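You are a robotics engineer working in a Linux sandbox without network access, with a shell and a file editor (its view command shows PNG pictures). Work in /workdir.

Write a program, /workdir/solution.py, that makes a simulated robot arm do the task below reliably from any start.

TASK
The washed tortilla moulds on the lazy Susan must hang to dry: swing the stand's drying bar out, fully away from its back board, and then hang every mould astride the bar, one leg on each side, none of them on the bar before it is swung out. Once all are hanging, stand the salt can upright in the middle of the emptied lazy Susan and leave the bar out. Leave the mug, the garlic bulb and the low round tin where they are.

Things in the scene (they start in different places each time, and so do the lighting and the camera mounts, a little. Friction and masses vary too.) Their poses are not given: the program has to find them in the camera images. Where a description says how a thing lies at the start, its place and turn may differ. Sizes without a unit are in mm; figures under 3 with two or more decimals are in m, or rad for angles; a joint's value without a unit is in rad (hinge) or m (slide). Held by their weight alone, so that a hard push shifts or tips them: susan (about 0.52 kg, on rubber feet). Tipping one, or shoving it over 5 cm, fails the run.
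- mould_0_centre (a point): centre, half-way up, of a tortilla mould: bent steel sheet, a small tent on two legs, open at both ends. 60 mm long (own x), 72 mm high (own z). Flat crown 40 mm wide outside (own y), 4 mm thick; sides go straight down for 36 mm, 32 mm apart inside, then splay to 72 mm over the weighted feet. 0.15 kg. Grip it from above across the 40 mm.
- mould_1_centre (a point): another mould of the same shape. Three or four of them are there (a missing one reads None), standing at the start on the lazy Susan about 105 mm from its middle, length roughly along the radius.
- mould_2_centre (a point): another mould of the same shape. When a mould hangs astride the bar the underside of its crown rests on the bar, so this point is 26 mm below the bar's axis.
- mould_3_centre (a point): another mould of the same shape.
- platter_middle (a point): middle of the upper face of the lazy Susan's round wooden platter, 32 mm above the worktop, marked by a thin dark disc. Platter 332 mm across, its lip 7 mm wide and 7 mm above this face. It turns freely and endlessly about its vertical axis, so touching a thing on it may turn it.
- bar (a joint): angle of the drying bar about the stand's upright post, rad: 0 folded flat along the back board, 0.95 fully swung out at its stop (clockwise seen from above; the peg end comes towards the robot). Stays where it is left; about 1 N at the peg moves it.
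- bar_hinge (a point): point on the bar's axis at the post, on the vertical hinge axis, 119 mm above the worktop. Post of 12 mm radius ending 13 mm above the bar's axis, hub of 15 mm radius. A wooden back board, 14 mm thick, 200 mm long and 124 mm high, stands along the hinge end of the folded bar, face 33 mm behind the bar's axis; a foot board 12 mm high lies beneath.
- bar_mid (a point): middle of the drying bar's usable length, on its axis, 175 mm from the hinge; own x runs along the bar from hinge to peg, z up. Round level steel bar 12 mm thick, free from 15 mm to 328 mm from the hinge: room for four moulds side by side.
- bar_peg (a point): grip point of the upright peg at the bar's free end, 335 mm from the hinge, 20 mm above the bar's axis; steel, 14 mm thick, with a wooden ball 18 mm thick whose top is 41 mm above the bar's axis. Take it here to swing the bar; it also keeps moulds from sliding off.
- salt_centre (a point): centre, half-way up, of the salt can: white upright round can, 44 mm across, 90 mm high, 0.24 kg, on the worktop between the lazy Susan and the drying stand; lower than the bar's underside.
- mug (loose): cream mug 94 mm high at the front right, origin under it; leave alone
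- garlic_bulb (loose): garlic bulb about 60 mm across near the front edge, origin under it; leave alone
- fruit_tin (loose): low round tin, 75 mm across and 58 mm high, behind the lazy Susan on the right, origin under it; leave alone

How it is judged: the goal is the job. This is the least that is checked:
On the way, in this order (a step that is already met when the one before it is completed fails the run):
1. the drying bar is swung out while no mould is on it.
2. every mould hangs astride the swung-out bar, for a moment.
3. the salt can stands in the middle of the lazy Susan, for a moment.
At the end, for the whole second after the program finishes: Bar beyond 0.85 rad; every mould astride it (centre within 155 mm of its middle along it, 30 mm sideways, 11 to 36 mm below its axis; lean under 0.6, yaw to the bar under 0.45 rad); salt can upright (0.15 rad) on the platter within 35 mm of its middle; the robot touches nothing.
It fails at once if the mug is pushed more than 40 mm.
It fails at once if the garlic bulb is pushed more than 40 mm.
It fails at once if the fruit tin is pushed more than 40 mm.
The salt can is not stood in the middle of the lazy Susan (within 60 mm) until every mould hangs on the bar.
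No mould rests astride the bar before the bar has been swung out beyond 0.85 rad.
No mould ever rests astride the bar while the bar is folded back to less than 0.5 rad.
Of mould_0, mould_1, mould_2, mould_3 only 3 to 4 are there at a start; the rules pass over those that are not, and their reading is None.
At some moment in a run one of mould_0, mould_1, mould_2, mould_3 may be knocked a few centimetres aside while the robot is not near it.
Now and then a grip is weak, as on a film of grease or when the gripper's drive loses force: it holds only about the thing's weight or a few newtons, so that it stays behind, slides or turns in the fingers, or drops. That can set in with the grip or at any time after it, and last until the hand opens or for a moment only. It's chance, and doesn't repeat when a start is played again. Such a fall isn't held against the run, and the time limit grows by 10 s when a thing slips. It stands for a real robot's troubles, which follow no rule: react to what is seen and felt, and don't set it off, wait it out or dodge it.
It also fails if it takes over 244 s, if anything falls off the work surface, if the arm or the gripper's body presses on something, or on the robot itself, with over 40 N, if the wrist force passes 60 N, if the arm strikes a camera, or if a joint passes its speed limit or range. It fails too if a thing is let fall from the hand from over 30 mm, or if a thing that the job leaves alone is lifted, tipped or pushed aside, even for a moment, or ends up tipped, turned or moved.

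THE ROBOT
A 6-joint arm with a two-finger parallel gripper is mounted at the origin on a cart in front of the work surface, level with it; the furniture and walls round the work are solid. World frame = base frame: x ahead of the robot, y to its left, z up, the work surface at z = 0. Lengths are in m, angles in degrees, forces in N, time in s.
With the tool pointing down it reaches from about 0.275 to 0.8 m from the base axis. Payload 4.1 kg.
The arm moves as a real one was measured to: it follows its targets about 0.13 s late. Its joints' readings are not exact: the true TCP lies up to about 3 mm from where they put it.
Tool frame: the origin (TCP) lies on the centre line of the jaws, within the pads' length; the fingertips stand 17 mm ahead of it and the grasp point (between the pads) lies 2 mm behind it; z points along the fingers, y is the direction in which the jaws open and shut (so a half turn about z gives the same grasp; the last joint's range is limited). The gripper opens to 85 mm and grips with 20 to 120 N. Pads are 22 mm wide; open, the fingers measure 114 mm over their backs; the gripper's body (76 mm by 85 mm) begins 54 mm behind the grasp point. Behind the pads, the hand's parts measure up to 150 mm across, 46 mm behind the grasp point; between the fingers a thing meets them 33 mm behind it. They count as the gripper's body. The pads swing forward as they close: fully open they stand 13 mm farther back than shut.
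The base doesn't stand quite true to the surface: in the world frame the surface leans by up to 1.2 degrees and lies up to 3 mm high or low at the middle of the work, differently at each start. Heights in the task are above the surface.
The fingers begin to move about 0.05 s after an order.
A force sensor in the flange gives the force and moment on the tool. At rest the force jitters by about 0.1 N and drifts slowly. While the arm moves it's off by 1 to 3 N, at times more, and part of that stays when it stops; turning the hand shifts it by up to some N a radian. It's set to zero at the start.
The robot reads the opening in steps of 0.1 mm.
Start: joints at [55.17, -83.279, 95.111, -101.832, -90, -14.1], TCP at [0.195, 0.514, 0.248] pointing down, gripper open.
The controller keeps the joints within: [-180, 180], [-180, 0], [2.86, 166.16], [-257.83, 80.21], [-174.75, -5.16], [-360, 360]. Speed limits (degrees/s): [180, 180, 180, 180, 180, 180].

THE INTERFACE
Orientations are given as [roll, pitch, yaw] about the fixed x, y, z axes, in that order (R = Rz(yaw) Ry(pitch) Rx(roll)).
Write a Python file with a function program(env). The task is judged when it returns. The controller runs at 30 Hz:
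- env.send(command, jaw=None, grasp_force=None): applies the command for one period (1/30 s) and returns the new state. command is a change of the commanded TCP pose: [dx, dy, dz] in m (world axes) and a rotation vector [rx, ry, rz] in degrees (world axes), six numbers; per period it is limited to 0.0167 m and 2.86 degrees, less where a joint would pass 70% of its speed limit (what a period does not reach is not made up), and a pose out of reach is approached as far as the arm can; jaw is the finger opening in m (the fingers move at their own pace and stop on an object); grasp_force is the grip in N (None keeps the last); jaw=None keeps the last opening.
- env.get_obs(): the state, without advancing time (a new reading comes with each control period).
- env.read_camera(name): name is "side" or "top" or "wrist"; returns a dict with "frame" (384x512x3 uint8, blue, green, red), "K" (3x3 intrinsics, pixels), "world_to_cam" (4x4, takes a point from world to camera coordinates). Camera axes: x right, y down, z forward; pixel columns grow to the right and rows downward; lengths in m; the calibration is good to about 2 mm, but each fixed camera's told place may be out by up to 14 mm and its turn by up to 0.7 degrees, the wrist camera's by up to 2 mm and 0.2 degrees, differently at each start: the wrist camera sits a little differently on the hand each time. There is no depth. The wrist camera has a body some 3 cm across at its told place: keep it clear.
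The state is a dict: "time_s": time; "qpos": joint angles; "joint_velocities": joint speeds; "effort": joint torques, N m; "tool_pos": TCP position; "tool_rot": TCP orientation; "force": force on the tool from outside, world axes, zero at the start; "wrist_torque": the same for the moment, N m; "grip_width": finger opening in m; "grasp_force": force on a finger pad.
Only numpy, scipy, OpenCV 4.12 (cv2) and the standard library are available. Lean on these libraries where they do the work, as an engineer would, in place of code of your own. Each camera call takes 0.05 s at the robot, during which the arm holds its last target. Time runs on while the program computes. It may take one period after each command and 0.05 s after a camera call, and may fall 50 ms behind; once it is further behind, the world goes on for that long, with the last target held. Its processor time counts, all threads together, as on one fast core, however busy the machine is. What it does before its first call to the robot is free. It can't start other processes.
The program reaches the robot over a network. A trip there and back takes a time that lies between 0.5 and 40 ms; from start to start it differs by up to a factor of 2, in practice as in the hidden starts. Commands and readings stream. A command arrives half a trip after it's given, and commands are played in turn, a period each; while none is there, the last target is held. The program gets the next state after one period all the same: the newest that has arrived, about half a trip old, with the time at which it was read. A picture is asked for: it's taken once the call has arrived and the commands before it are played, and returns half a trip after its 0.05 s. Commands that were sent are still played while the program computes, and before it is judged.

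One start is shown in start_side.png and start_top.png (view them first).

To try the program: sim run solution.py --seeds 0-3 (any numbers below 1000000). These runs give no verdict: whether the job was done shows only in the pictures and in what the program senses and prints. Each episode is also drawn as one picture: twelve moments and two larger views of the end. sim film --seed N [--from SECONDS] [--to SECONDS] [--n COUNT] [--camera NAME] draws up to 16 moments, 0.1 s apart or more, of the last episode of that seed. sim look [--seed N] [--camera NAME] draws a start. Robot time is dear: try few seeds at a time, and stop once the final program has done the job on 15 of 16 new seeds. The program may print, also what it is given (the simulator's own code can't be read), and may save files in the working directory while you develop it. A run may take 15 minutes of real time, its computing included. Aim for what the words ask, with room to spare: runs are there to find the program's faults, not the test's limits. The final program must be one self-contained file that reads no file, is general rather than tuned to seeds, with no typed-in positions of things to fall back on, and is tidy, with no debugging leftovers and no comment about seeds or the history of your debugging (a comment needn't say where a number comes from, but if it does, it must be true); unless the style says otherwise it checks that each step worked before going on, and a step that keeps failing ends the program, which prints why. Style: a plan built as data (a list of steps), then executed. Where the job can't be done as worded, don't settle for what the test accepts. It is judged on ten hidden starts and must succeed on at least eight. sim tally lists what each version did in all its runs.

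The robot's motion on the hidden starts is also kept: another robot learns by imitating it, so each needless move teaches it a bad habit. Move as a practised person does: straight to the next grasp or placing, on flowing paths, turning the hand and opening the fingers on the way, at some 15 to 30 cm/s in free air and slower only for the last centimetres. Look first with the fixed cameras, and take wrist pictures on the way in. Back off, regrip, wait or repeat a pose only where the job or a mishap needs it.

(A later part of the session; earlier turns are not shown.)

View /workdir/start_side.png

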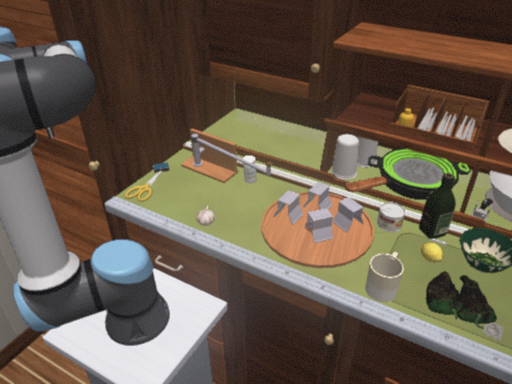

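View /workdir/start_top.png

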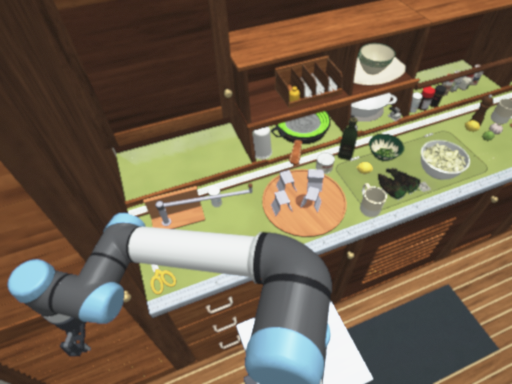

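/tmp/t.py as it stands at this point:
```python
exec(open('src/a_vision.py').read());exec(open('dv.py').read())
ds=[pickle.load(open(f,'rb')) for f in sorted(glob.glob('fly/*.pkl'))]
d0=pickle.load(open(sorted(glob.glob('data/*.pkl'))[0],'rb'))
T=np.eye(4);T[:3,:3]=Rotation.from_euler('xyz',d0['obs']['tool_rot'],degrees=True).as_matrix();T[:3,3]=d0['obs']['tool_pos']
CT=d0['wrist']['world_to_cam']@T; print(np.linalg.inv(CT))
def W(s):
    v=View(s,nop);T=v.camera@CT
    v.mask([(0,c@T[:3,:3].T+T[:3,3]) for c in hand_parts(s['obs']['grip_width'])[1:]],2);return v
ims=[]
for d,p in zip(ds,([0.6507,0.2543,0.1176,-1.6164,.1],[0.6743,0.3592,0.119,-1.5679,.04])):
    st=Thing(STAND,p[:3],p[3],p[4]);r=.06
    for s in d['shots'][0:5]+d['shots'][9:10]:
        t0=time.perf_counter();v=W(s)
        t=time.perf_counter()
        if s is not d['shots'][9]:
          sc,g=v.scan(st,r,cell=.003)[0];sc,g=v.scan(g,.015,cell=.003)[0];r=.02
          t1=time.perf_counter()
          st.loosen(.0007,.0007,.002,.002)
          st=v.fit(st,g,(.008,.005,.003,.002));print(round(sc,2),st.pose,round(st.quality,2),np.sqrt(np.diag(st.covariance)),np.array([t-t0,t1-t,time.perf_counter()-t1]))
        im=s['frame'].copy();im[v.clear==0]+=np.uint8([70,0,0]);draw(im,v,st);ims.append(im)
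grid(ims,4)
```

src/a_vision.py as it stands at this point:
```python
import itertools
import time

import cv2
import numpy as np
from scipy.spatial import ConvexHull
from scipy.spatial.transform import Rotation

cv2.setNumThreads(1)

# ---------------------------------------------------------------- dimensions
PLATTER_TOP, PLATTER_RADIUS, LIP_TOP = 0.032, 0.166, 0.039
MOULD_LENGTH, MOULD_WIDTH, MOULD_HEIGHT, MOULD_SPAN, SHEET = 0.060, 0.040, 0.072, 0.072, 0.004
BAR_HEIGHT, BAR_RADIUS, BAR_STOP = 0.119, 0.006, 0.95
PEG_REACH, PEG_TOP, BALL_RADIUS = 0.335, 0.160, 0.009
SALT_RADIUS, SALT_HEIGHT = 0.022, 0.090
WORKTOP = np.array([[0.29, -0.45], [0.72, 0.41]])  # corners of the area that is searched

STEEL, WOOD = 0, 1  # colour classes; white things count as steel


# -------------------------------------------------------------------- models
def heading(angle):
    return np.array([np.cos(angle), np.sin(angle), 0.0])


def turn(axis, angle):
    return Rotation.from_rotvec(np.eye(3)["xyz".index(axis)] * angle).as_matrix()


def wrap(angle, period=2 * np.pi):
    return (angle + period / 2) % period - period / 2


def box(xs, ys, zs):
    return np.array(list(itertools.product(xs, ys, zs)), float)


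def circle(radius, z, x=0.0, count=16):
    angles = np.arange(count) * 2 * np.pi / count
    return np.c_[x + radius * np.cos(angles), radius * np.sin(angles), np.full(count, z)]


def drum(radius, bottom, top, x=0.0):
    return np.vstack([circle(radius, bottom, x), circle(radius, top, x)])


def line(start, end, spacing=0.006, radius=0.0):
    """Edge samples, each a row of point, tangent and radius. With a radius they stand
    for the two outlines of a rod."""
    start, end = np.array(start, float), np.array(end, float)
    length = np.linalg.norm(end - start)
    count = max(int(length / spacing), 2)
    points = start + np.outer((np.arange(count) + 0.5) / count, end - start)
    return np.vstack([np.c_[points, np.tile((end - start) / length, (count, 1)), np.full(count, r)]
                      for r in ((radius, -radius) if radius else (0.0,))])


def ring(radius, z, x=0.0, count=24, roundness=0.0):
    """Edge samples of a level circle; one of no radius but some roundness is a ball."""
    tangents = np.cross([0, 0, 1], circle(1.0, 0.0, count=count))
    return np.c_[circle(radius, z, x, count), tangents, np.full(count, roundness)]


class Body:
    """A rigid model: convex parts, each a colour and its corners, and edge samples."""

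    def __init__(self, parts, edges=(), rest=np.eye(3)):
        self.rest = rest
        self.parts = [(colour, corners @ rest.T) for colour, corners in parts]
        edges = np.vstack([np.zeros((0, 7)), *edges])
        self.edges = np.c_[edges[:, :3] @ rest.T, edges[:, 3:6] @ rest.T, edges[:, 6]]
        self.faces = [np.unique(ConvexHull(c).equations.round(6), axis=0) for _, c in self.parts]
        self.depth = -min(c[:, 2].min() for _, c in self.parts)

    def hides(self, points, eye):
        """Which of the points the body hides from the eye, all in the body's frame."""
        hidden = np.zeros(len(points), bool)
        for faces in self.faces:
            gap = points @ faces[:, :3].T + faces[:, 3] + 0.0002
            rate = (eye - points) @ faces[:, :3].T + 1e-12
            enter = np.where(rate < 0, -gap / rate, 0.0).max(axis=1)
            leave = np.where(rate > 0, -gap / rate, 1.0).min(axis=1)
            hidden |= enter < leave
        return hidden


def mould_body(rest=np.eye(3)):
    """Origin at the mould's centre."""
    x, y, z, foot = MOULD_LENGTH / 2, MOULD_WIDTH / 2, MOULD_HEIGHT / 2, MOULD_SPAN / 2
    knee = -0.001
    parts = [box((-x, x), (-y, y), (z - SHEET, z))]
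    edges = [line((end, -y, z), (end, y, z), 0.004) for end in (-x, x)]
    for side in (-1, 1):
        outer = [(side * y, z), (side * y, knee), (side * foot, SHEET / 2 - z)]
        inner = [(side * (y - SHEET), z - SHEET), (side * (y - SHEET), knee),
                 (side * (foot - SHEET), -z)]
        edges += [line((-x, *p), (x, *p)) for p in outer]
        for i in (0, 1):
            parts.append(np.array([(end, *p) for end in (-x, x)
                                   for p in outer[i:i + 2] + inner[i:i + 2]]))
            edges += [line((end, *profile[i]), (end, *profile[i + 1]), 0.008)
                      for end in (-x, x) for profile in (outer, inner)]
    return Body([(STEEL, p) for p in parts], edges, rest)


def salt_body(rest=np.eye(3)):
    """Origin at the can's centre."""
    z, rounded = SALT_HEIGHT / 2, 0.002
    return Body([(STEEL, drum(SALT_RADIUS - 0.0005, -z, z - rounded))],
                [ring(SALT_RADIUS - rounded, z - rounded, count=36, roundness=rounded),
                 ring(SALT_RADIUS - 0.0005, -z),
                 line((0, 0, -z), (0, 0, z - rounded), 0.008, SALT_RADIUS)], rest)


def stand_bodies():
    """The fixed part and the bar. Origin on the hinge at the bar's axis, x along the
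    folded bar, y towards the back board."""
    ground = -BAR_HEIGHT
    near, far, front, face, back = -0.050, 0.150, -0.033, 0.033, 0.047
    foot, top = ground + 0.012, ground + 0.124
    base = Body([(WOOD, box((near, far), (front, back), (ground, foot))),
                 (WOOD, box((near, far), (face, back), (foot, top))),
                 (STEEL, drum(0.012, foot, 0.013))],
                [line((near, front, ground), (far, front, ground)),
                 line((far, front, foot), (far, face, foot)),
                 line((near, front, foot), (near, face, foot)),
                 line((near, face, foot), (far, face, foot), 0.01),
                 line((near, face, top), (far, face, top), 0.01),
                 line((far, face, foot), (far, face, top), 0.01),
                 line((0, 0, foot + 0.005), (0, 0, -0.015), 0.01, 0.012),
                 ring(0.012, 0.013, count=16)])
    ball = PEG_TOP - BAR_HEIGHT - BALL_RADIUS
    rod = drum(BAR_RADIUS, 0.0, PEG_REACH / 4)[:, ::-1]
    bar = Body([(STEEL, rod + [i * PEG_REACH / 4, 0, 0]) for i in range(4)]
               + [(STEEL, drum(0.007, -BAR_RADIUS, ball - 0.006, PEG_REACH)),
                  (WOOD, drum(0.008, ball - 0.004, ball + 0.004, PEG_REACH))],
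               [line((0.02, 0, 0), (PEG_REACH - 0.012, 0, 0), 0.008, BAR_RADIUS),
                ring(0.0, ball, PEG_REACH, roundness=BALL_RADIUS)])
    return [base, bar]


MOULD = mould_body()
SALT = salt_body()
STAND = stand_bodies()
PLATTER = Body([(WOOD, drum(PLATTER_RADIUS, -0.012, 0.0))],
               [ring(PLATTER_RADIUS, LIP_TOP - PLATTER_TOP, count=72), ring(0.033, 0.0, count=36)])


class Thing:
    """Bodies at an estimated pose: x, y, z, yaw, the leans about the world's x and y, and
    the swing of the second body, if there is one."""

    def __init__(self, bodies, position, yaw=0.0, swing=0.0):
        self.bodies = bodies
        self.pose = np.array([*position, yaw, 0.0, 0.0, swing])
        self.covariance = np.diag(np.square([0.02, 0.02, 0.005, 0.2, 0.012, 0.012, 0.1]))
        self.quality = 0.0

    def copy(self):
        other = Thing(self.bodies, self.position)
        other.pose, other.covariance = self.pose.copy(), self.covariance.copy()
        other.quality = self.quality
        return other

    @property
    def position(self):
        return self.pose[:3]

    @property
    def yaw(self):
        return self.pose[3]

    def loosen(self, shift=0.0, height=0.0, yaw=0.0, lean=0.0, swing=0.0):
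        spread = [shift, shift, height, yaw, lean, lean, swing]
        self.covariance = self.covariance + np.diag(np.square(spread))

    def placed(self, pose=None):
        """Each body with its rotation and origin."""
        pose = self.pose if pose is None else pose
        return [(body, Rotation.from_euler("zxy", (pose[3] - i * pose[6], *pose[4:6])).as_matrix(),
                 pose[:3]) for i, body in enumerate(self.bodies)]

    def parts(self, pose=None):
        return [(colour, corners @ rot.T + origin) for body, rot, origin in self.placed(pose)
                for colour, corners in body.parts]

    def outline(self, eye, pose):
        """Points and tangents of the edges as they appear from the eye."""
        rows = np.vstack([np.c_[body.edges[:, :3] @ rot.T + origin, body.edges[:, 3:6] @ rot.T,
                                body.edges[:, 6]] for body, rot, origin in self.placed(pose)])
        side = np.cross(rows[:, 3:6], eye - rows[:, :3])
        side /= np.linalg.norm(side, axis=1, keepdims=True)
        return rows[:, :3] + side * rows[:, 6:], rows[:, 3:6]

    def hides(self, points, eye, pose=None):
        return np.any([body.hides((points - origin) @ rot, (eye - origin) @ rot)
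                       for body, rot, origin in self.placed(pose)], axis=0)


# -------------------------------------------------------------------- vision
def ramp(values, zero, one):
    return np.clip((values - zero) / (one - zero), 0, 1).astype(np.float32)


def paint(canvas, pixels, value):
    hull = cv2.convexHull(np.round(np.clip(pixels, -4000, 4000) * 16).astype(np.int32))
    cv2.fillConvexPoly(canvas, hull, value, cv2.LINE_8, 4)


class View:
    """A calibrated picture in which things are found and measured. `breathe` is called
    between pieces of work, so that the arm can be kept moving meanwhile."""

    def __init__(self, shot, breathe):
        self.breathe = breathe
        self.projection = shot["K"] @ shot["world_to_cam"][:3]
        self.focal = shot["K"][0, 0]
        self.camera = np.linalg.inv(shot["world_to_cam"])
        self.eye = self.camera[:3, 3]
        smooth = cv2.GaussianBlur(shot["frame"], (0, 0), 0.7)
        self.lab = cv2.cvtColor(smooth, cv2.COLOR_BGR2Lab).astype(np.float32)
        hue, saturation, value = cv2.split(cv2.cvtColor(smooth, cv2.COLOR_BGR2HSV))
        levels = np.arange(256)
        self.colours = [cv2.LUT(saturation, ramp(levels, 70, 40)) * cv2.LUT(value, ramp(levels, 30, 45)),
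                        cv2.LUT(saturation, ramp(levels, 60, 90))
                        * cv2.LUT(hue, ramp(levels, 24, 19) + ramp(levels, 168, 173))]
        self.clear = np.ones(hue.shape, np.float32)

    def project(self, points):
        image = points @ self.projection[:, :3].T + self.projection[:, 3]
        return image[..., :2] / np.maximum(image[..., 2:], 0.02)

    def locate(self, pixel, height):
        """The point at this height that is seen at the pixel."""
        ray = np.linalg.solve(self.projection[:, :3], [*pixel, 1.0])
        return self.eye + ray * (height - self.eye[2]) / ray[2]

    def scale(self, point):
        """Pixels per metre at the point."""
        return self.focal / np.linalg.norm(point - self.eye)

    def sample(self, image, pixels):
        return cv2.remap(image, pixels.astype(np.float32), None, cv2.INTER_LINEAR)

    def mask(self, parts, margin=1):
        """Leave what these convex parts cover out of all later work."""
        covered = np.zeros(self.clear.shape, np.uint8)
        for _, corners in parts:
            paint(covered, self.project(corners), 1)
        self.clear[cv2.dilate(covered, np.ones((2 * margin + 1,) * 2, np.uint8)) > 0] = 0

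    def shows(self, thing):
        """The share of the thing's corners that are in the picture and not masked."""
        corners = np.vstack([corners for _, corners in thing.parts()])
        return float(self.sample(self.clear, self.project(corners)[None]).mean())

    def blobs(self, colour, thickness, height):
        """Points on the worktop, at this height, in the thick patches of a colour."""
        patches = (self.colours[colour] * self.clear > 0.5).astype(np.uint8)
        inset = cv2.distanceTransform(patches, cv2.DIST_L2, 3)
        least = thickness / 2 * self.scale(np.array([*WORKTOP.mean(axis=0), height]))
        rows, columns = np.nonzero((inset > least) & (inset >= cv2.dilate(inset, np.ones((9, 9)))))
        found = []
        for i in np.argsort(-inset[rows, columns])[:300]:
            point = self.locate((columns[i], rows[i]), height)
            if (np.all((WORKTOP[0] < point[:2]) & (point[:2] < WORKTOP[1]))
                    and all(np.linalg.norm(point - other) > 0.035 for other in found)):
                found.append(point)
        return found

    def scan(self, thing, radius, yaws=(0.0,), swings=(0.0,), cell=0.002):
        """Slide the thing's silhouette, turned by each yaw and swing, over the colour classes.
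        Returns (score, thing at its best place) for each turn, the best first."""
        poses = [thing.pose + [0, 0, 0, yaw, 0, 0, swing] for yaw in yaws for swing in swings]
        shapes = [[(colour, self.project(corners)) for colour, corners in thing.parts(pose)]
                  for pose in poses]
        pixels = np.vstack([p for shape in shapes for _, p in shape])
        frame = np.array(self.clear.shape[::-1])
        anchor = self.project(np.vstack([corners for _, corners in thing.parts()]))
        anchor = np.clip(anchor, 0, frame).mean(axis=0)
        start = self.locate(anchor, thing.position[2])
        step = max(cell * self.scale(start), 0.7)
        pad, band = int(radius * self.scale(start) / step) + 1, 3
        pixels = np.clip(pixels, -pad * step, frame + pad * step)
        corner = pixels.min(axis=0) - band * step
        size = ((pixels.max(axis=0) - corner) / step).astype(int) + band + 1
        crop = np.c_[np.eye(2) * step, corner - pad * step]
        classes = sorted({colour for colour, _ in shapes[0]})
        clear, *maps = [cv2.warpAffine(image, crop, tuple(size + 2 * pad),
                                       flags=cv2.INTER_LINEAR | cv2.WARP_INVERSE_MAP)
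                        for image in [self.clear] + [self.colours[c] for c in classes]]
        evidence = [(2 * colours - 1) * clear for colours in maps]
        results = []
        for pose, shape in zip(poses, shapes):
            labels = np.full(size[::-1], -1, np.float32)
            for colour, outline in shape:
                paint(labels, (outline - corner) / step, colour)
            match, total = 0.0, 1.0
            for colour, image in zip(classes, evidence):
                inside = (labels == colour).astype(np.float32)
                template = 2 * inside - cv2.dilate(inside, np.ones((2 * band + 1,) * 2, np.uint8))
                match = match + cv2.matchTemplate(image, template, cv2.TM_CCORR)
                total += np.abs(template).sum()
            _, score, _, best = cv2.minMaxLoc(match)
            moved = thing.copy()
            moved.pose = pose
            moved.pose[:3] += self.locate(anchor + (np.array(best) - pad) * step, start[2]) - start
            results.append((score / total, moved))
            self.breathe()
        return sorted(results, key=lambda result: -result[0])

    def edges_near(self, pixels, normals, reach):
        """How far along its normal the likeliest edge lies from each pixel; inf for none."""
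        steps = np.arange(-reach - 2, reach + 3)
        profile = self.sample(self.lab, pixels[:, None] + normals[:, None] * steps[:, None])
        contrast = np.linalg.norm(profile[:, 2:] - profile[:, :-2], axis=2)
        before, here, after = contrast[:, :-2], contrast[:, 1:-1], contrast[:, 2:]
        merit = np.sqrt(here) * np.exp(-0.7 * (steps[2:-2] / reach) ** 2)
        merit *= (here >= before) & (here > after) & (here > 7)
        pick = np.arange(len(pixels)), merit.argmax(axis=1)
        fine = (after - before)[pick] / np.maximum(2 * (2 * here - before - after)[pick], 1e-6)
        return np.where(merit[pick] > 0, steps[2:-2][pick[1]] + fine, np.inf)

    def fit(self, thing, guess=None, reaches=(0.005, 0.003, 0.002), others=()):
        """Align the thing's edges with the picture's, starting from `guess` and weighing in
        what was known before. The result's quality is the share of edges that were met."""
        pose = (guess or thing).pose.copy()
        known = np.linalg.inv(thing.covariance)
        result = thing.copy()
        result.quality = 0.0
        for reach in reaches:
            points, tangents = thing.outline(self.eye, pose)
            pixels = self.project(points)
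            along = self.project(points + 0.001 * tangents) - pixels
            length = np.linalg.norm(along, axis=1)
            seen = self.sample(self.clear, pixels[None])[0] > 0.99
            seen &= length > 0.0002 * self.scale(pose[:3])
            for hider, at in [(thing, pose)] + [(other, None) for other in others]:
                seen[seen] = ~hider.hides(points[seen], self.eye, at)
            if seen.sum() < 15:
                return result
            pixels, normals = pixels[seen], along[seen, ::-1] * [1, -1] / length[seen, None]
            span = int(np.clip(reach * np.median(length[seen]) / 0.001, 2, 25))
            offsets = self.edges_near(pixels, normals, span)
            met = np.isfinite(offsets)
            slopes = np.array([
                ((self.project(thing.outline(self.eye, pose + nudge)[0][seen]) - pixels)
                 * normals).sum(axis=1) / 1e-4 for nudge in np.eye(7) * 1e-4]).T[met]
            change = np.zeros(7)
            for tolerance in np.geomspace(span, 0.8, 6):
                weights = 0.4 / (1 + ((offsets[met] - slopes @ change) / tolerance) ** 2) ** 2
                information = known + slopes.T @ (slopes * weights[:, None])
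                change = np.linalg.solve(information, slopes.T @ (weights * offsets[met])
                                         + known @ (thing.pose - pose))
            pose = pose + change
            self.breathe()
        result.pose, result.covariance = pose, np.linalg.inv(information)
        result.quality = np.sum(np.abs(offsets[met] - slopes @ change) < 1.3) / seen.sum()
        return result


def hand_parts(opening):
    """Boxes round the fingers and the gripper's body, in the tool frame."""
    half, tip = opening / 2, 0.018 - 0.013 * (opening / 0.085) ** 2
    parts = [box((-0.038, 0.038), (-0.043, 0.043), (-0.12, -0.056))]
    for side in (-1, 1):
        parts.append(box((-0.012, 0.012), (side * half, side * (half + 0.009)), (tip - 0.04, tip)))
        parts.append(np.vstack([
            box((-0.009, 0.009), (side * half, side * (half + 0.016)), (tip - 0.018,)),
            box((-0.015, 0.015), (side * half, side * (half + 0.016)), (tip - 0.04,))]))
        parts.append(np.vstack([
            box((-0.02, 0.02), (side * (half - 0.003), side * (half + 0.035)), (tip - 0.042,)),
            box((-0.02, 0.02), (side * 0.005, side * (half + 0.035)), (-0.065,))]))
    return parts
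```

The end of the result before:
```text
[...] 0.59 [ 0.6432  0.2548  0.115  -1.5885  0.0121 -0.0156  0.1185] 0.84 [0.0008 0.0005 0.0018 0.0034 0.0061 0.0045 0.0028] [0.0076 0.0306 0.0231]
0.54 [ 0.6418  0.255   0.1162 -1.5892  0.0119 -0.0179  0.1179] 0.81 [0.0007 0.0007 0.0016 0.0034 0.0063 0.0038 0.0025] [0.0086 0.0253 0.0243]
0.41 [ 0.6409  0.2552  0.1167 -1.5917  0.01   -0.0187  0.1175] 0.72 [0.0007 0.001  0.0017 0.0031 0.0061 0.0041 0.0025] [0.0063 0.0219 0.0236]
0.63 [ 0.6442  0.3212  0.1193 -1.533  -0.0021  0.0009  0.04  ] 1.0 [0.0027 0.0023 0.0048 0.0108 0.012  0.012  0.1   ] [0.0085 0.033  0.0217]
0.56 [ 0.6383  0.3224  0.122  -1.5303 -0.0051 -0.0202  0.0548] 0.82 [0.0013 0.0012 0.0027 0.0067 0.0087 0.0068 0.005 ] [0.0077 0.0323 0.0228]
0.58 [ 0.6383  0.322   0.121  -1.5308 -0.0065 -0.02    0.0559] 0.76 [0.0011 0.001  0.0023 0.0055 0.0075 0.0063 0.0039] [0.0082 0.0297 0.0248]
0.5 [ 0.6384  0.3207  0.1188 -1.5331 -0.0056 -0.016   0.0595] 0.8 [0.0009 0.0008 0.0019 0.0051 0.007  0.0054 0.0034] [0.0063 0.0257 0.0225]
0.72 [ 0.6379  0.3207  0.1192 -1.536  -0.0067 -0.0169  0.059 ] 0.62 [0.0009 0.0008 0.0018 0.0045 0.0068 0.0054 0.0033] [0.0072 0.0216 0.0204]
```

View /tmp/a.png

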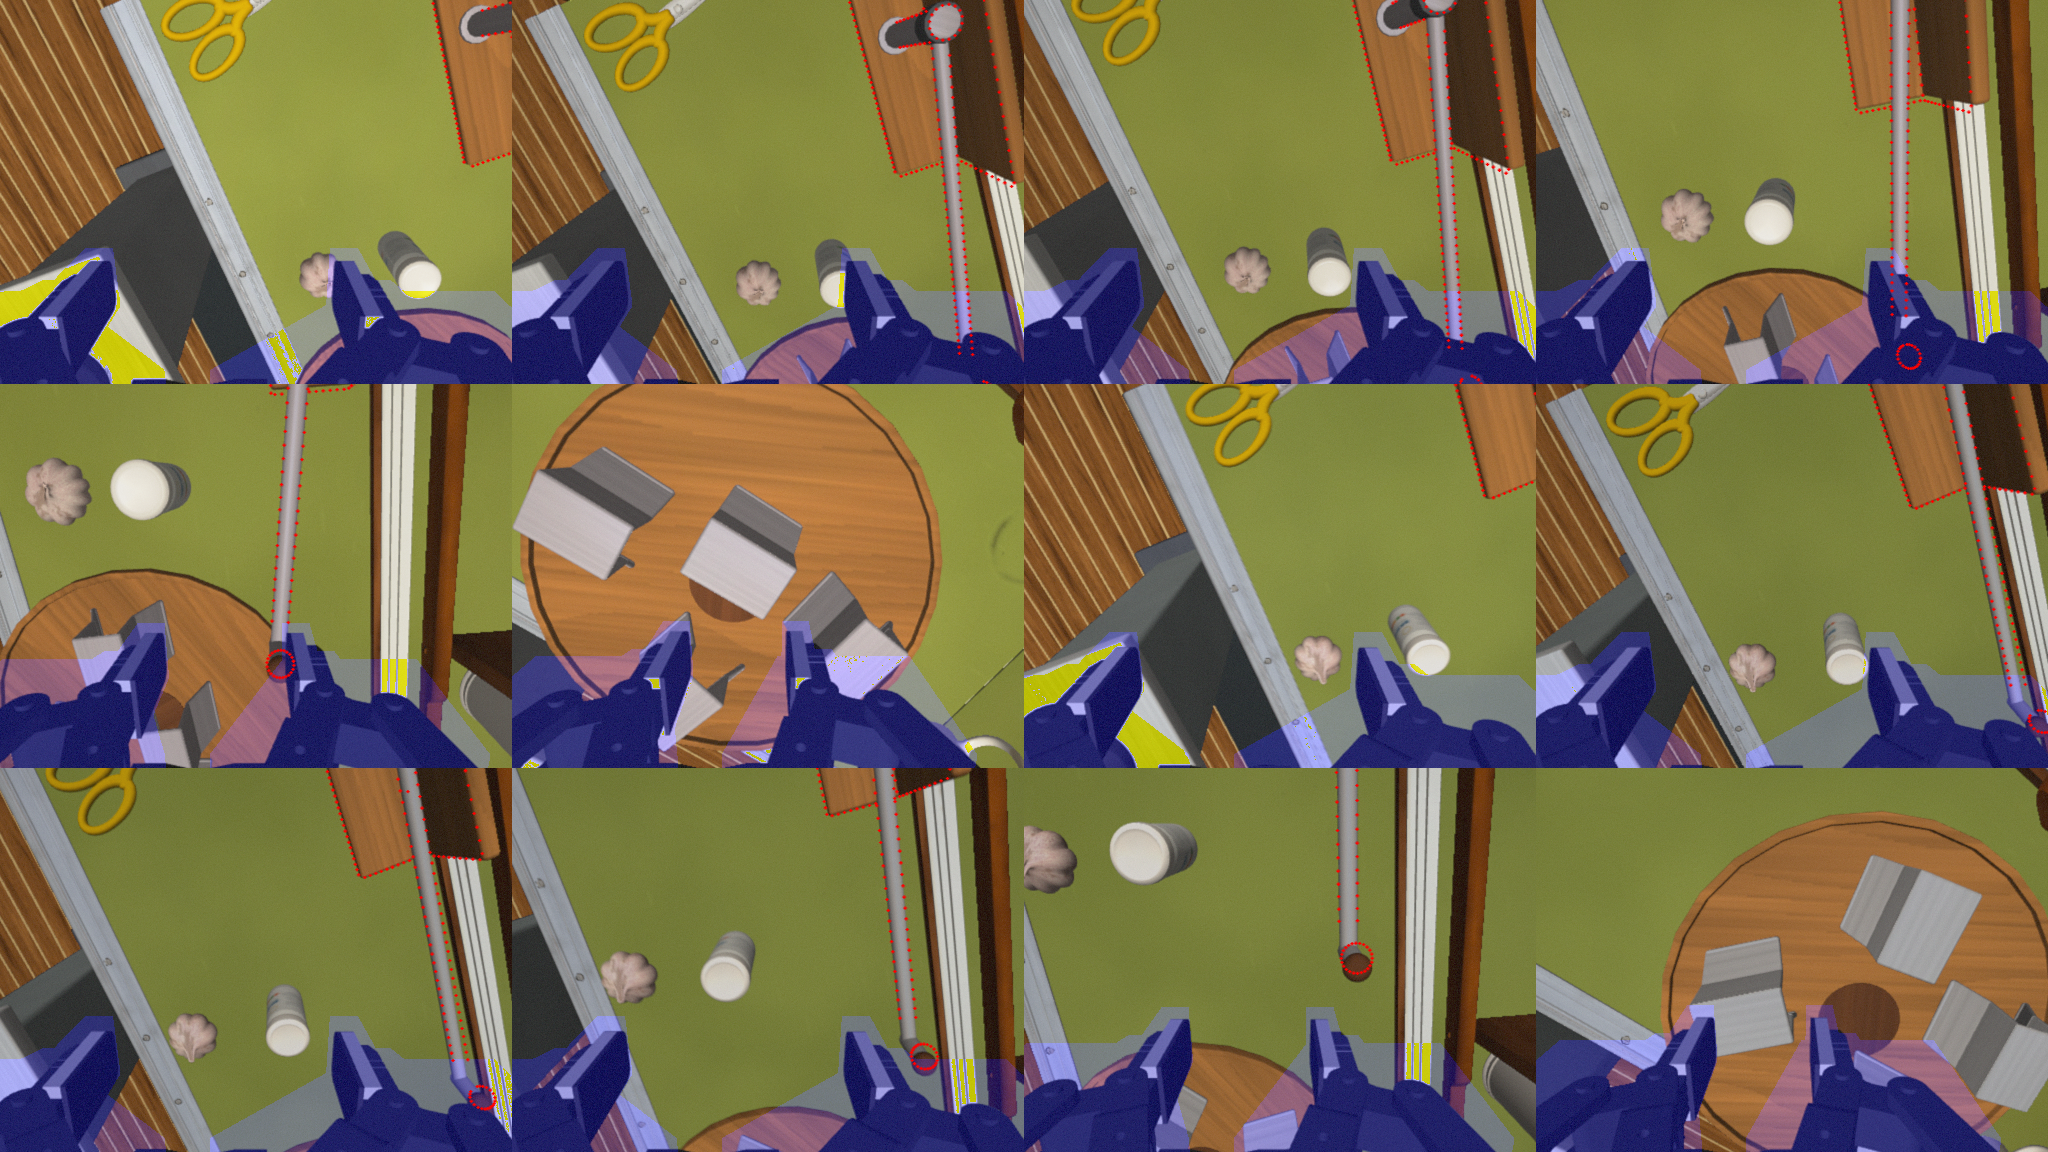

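```bash
cd /workdir; python3 - <<'E'
s=open('src/a_vision.py').read()
i=s.index('def hand_parts')
s=s[:i]+'''def finger_parts(opening):
    """Convex parts round the fingers and their links, in the tool frame."""
    half, tip = opening / 2, 0.0165 - 0.013 * (opening / 0.085) ** 2
    parts = []
    for side in (-1, 1):
        def slab(depth, inner, outer, z):
            return box((-depth, depth), (side * inner, side * outer), (z,))
        parts += [np.vstack([slab(0.011, half, half + 0.008, tip),
                             slab(0.011, half, half + 0.008, tip - 0.038)]),
                  np.vstack([slab(0.008, half, half + 0.013, tip - 0.012),
                             slab(0.014, half, half + 0.016, tip - 0.036)]),
                  np.vstack([slab(0.017, half, half + 0.030, tip - 0.040),
                             slab(0.019, half * 0.7, half + 0.028, -0.052)])]
    return parts
'''
open('src/a_vision.py','w').write(s)
E
cat >> dv.py <<'E'
d0=pickle.load(open(sorted(glob.glob('data/*.pkl'))[0],'rb'))
T=np.eye(4);T[:3,:3]=Rotation.from_euler('xyz',d0['obs']['tool_rot'],degrees=True).as_matrix();T[:3,3]=d0['obs']['tool_pos']
CT=d0['wrist']['world_to_cam']@T
def W(s):
    v=View(s,nop);T=v.camera@CT
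    v.mask([(0,c@T[:3,:3].T+T[:3,3]) for c in finger_parts(s['obs']['grip_width'])],2);return v
E
cat > /tmp/t.py <<'E'
src=open('src/a_vision.py').read().replace("def stand_bodies():","def stand_bodies(D=(-0.050, 0.150, -0.033, 0.033, 0.047)):").replace("= -0.050, 0.150, -0.033, 0.033, 0.047\n","= D\n").replace("count = max(int(length / spacing), 2)","count = 20")
exec(src);exec(open('dv.py').read())
from scipy.optimize import least_squares
ds=[pickle.load(open(f,'rb')) for f in sorted(glob.glob('fly/*.pkl'))]
vs=[[W(s) for s in d['shots'][0:7]] for d in ds]
x=np.r_[[ 0.6409,0.2552,0.1167,-1.5917,0.01,-0.0187,0.1175],[ 0.6379,0.3177,0.1192,-1.536,-0.0067,-0.0169,0.059 ],.147,-.033,.033]
def th(x):
    B=stand_bodies((-.05,x[14],x[15],x[16],.047));o=[]
    for k in (0,1):
        t=Thing(B,[0,0,0]);t.pose=x[7*k:7*k+7];o.append(t)
    return o
for span in (8,5,4,3,2):
    M=[]
    for t,vv in zip(th(x),vs):
        m=[]
        for v in vv:
            p,tt=t.outline(v.eye,t.pose);px=v.project(p);al=v.project(p+.001*tt)-px;L=np.linalg.norm(al,axis=1);n=al[:,::-1]*[1,-1]/L[:,None]
            o=v.edges_near(px,n,span);ok=(v.sample(v.clear,px[None])[0]>.99)&~t.hides(p,v.eye)&np.isfinite(o)&(L>.3)
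            m.append((ok,px[ok]+n[ok]*o[ok,None],n[ok]))
        M.append(m)
    def res(x): return np.concatenate([((v.project(t.outline(v.eye,t.pose)[0][ok])-q)*n).sum(1) for t,vv,m in zip(th(x),vs,M) for v,(ok,q,n) in zip(vv,m)])
    r=least_squares(res,x,loss='cauchy',f_scale=span/4,max_nfev=8,x_scale=.001);x=r.x;print(x,np.median(abs(r.fun)))
ims=[]
for t,vv,d in zip(th(x),vs,ds):
    for k in (1,3,4):
        im=d['shots'][k]['frame'].copy();im[vv[k].clear==0]//=2;im=up(im,1.3);draw(im,vv[k],t,1.3);ims.append(im)
grid(ims,3)
E
OPENBLAS_NUM_THREADS=1 python3 /tmp/t.py
```

View /tmp/a.png

```text
[ 0.6411  0.2554  0.1206 -1.593   0.0043 -0.0201  0.1193  0.6401  0.3154  0.1202 -1.5372 -0.0059 -0.0157  0.0658  0.144  -0.0324  0.0328] 0.5375159060063248
[ 0.6411  0.2556  0.121  -1.5912  0.0001 -0.0259  0.1219  0.6407  0.3144  0.1186 -1.5237 -0.0052 -0.0052  0.0803  0.1435 -0.0332  0.0319] 0.351711404139025
[ 0.6411  0.2556  0.1209 -1.5912  0.0001 -0.0268  0.122   0.6407  0.3144  0.1186 -1.5233 -0.0058 -0.0061  0.0806  0.1435 -0.0333  0.0318] 0.3183192411600759
[ 0.6412  0.2556  0.1209 -1.5917 -0.0001 -0.0278  0.1215  0.6408  0.3144  0.1183 -1.5237 -0.0064 -0.0061  0.0806  0.1435 -0.0334  0.0318] 0.3073300898822388
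[ 0.6411  0.2556  0.1211 -1.5927  0.0005 -0.0291  0.1203  0.641   0.3143  0.1178 -1.5241 -0.0071 -0.0058  0.0806  0.1433 -0.0335  0.0318] 0.28773947825262225
```

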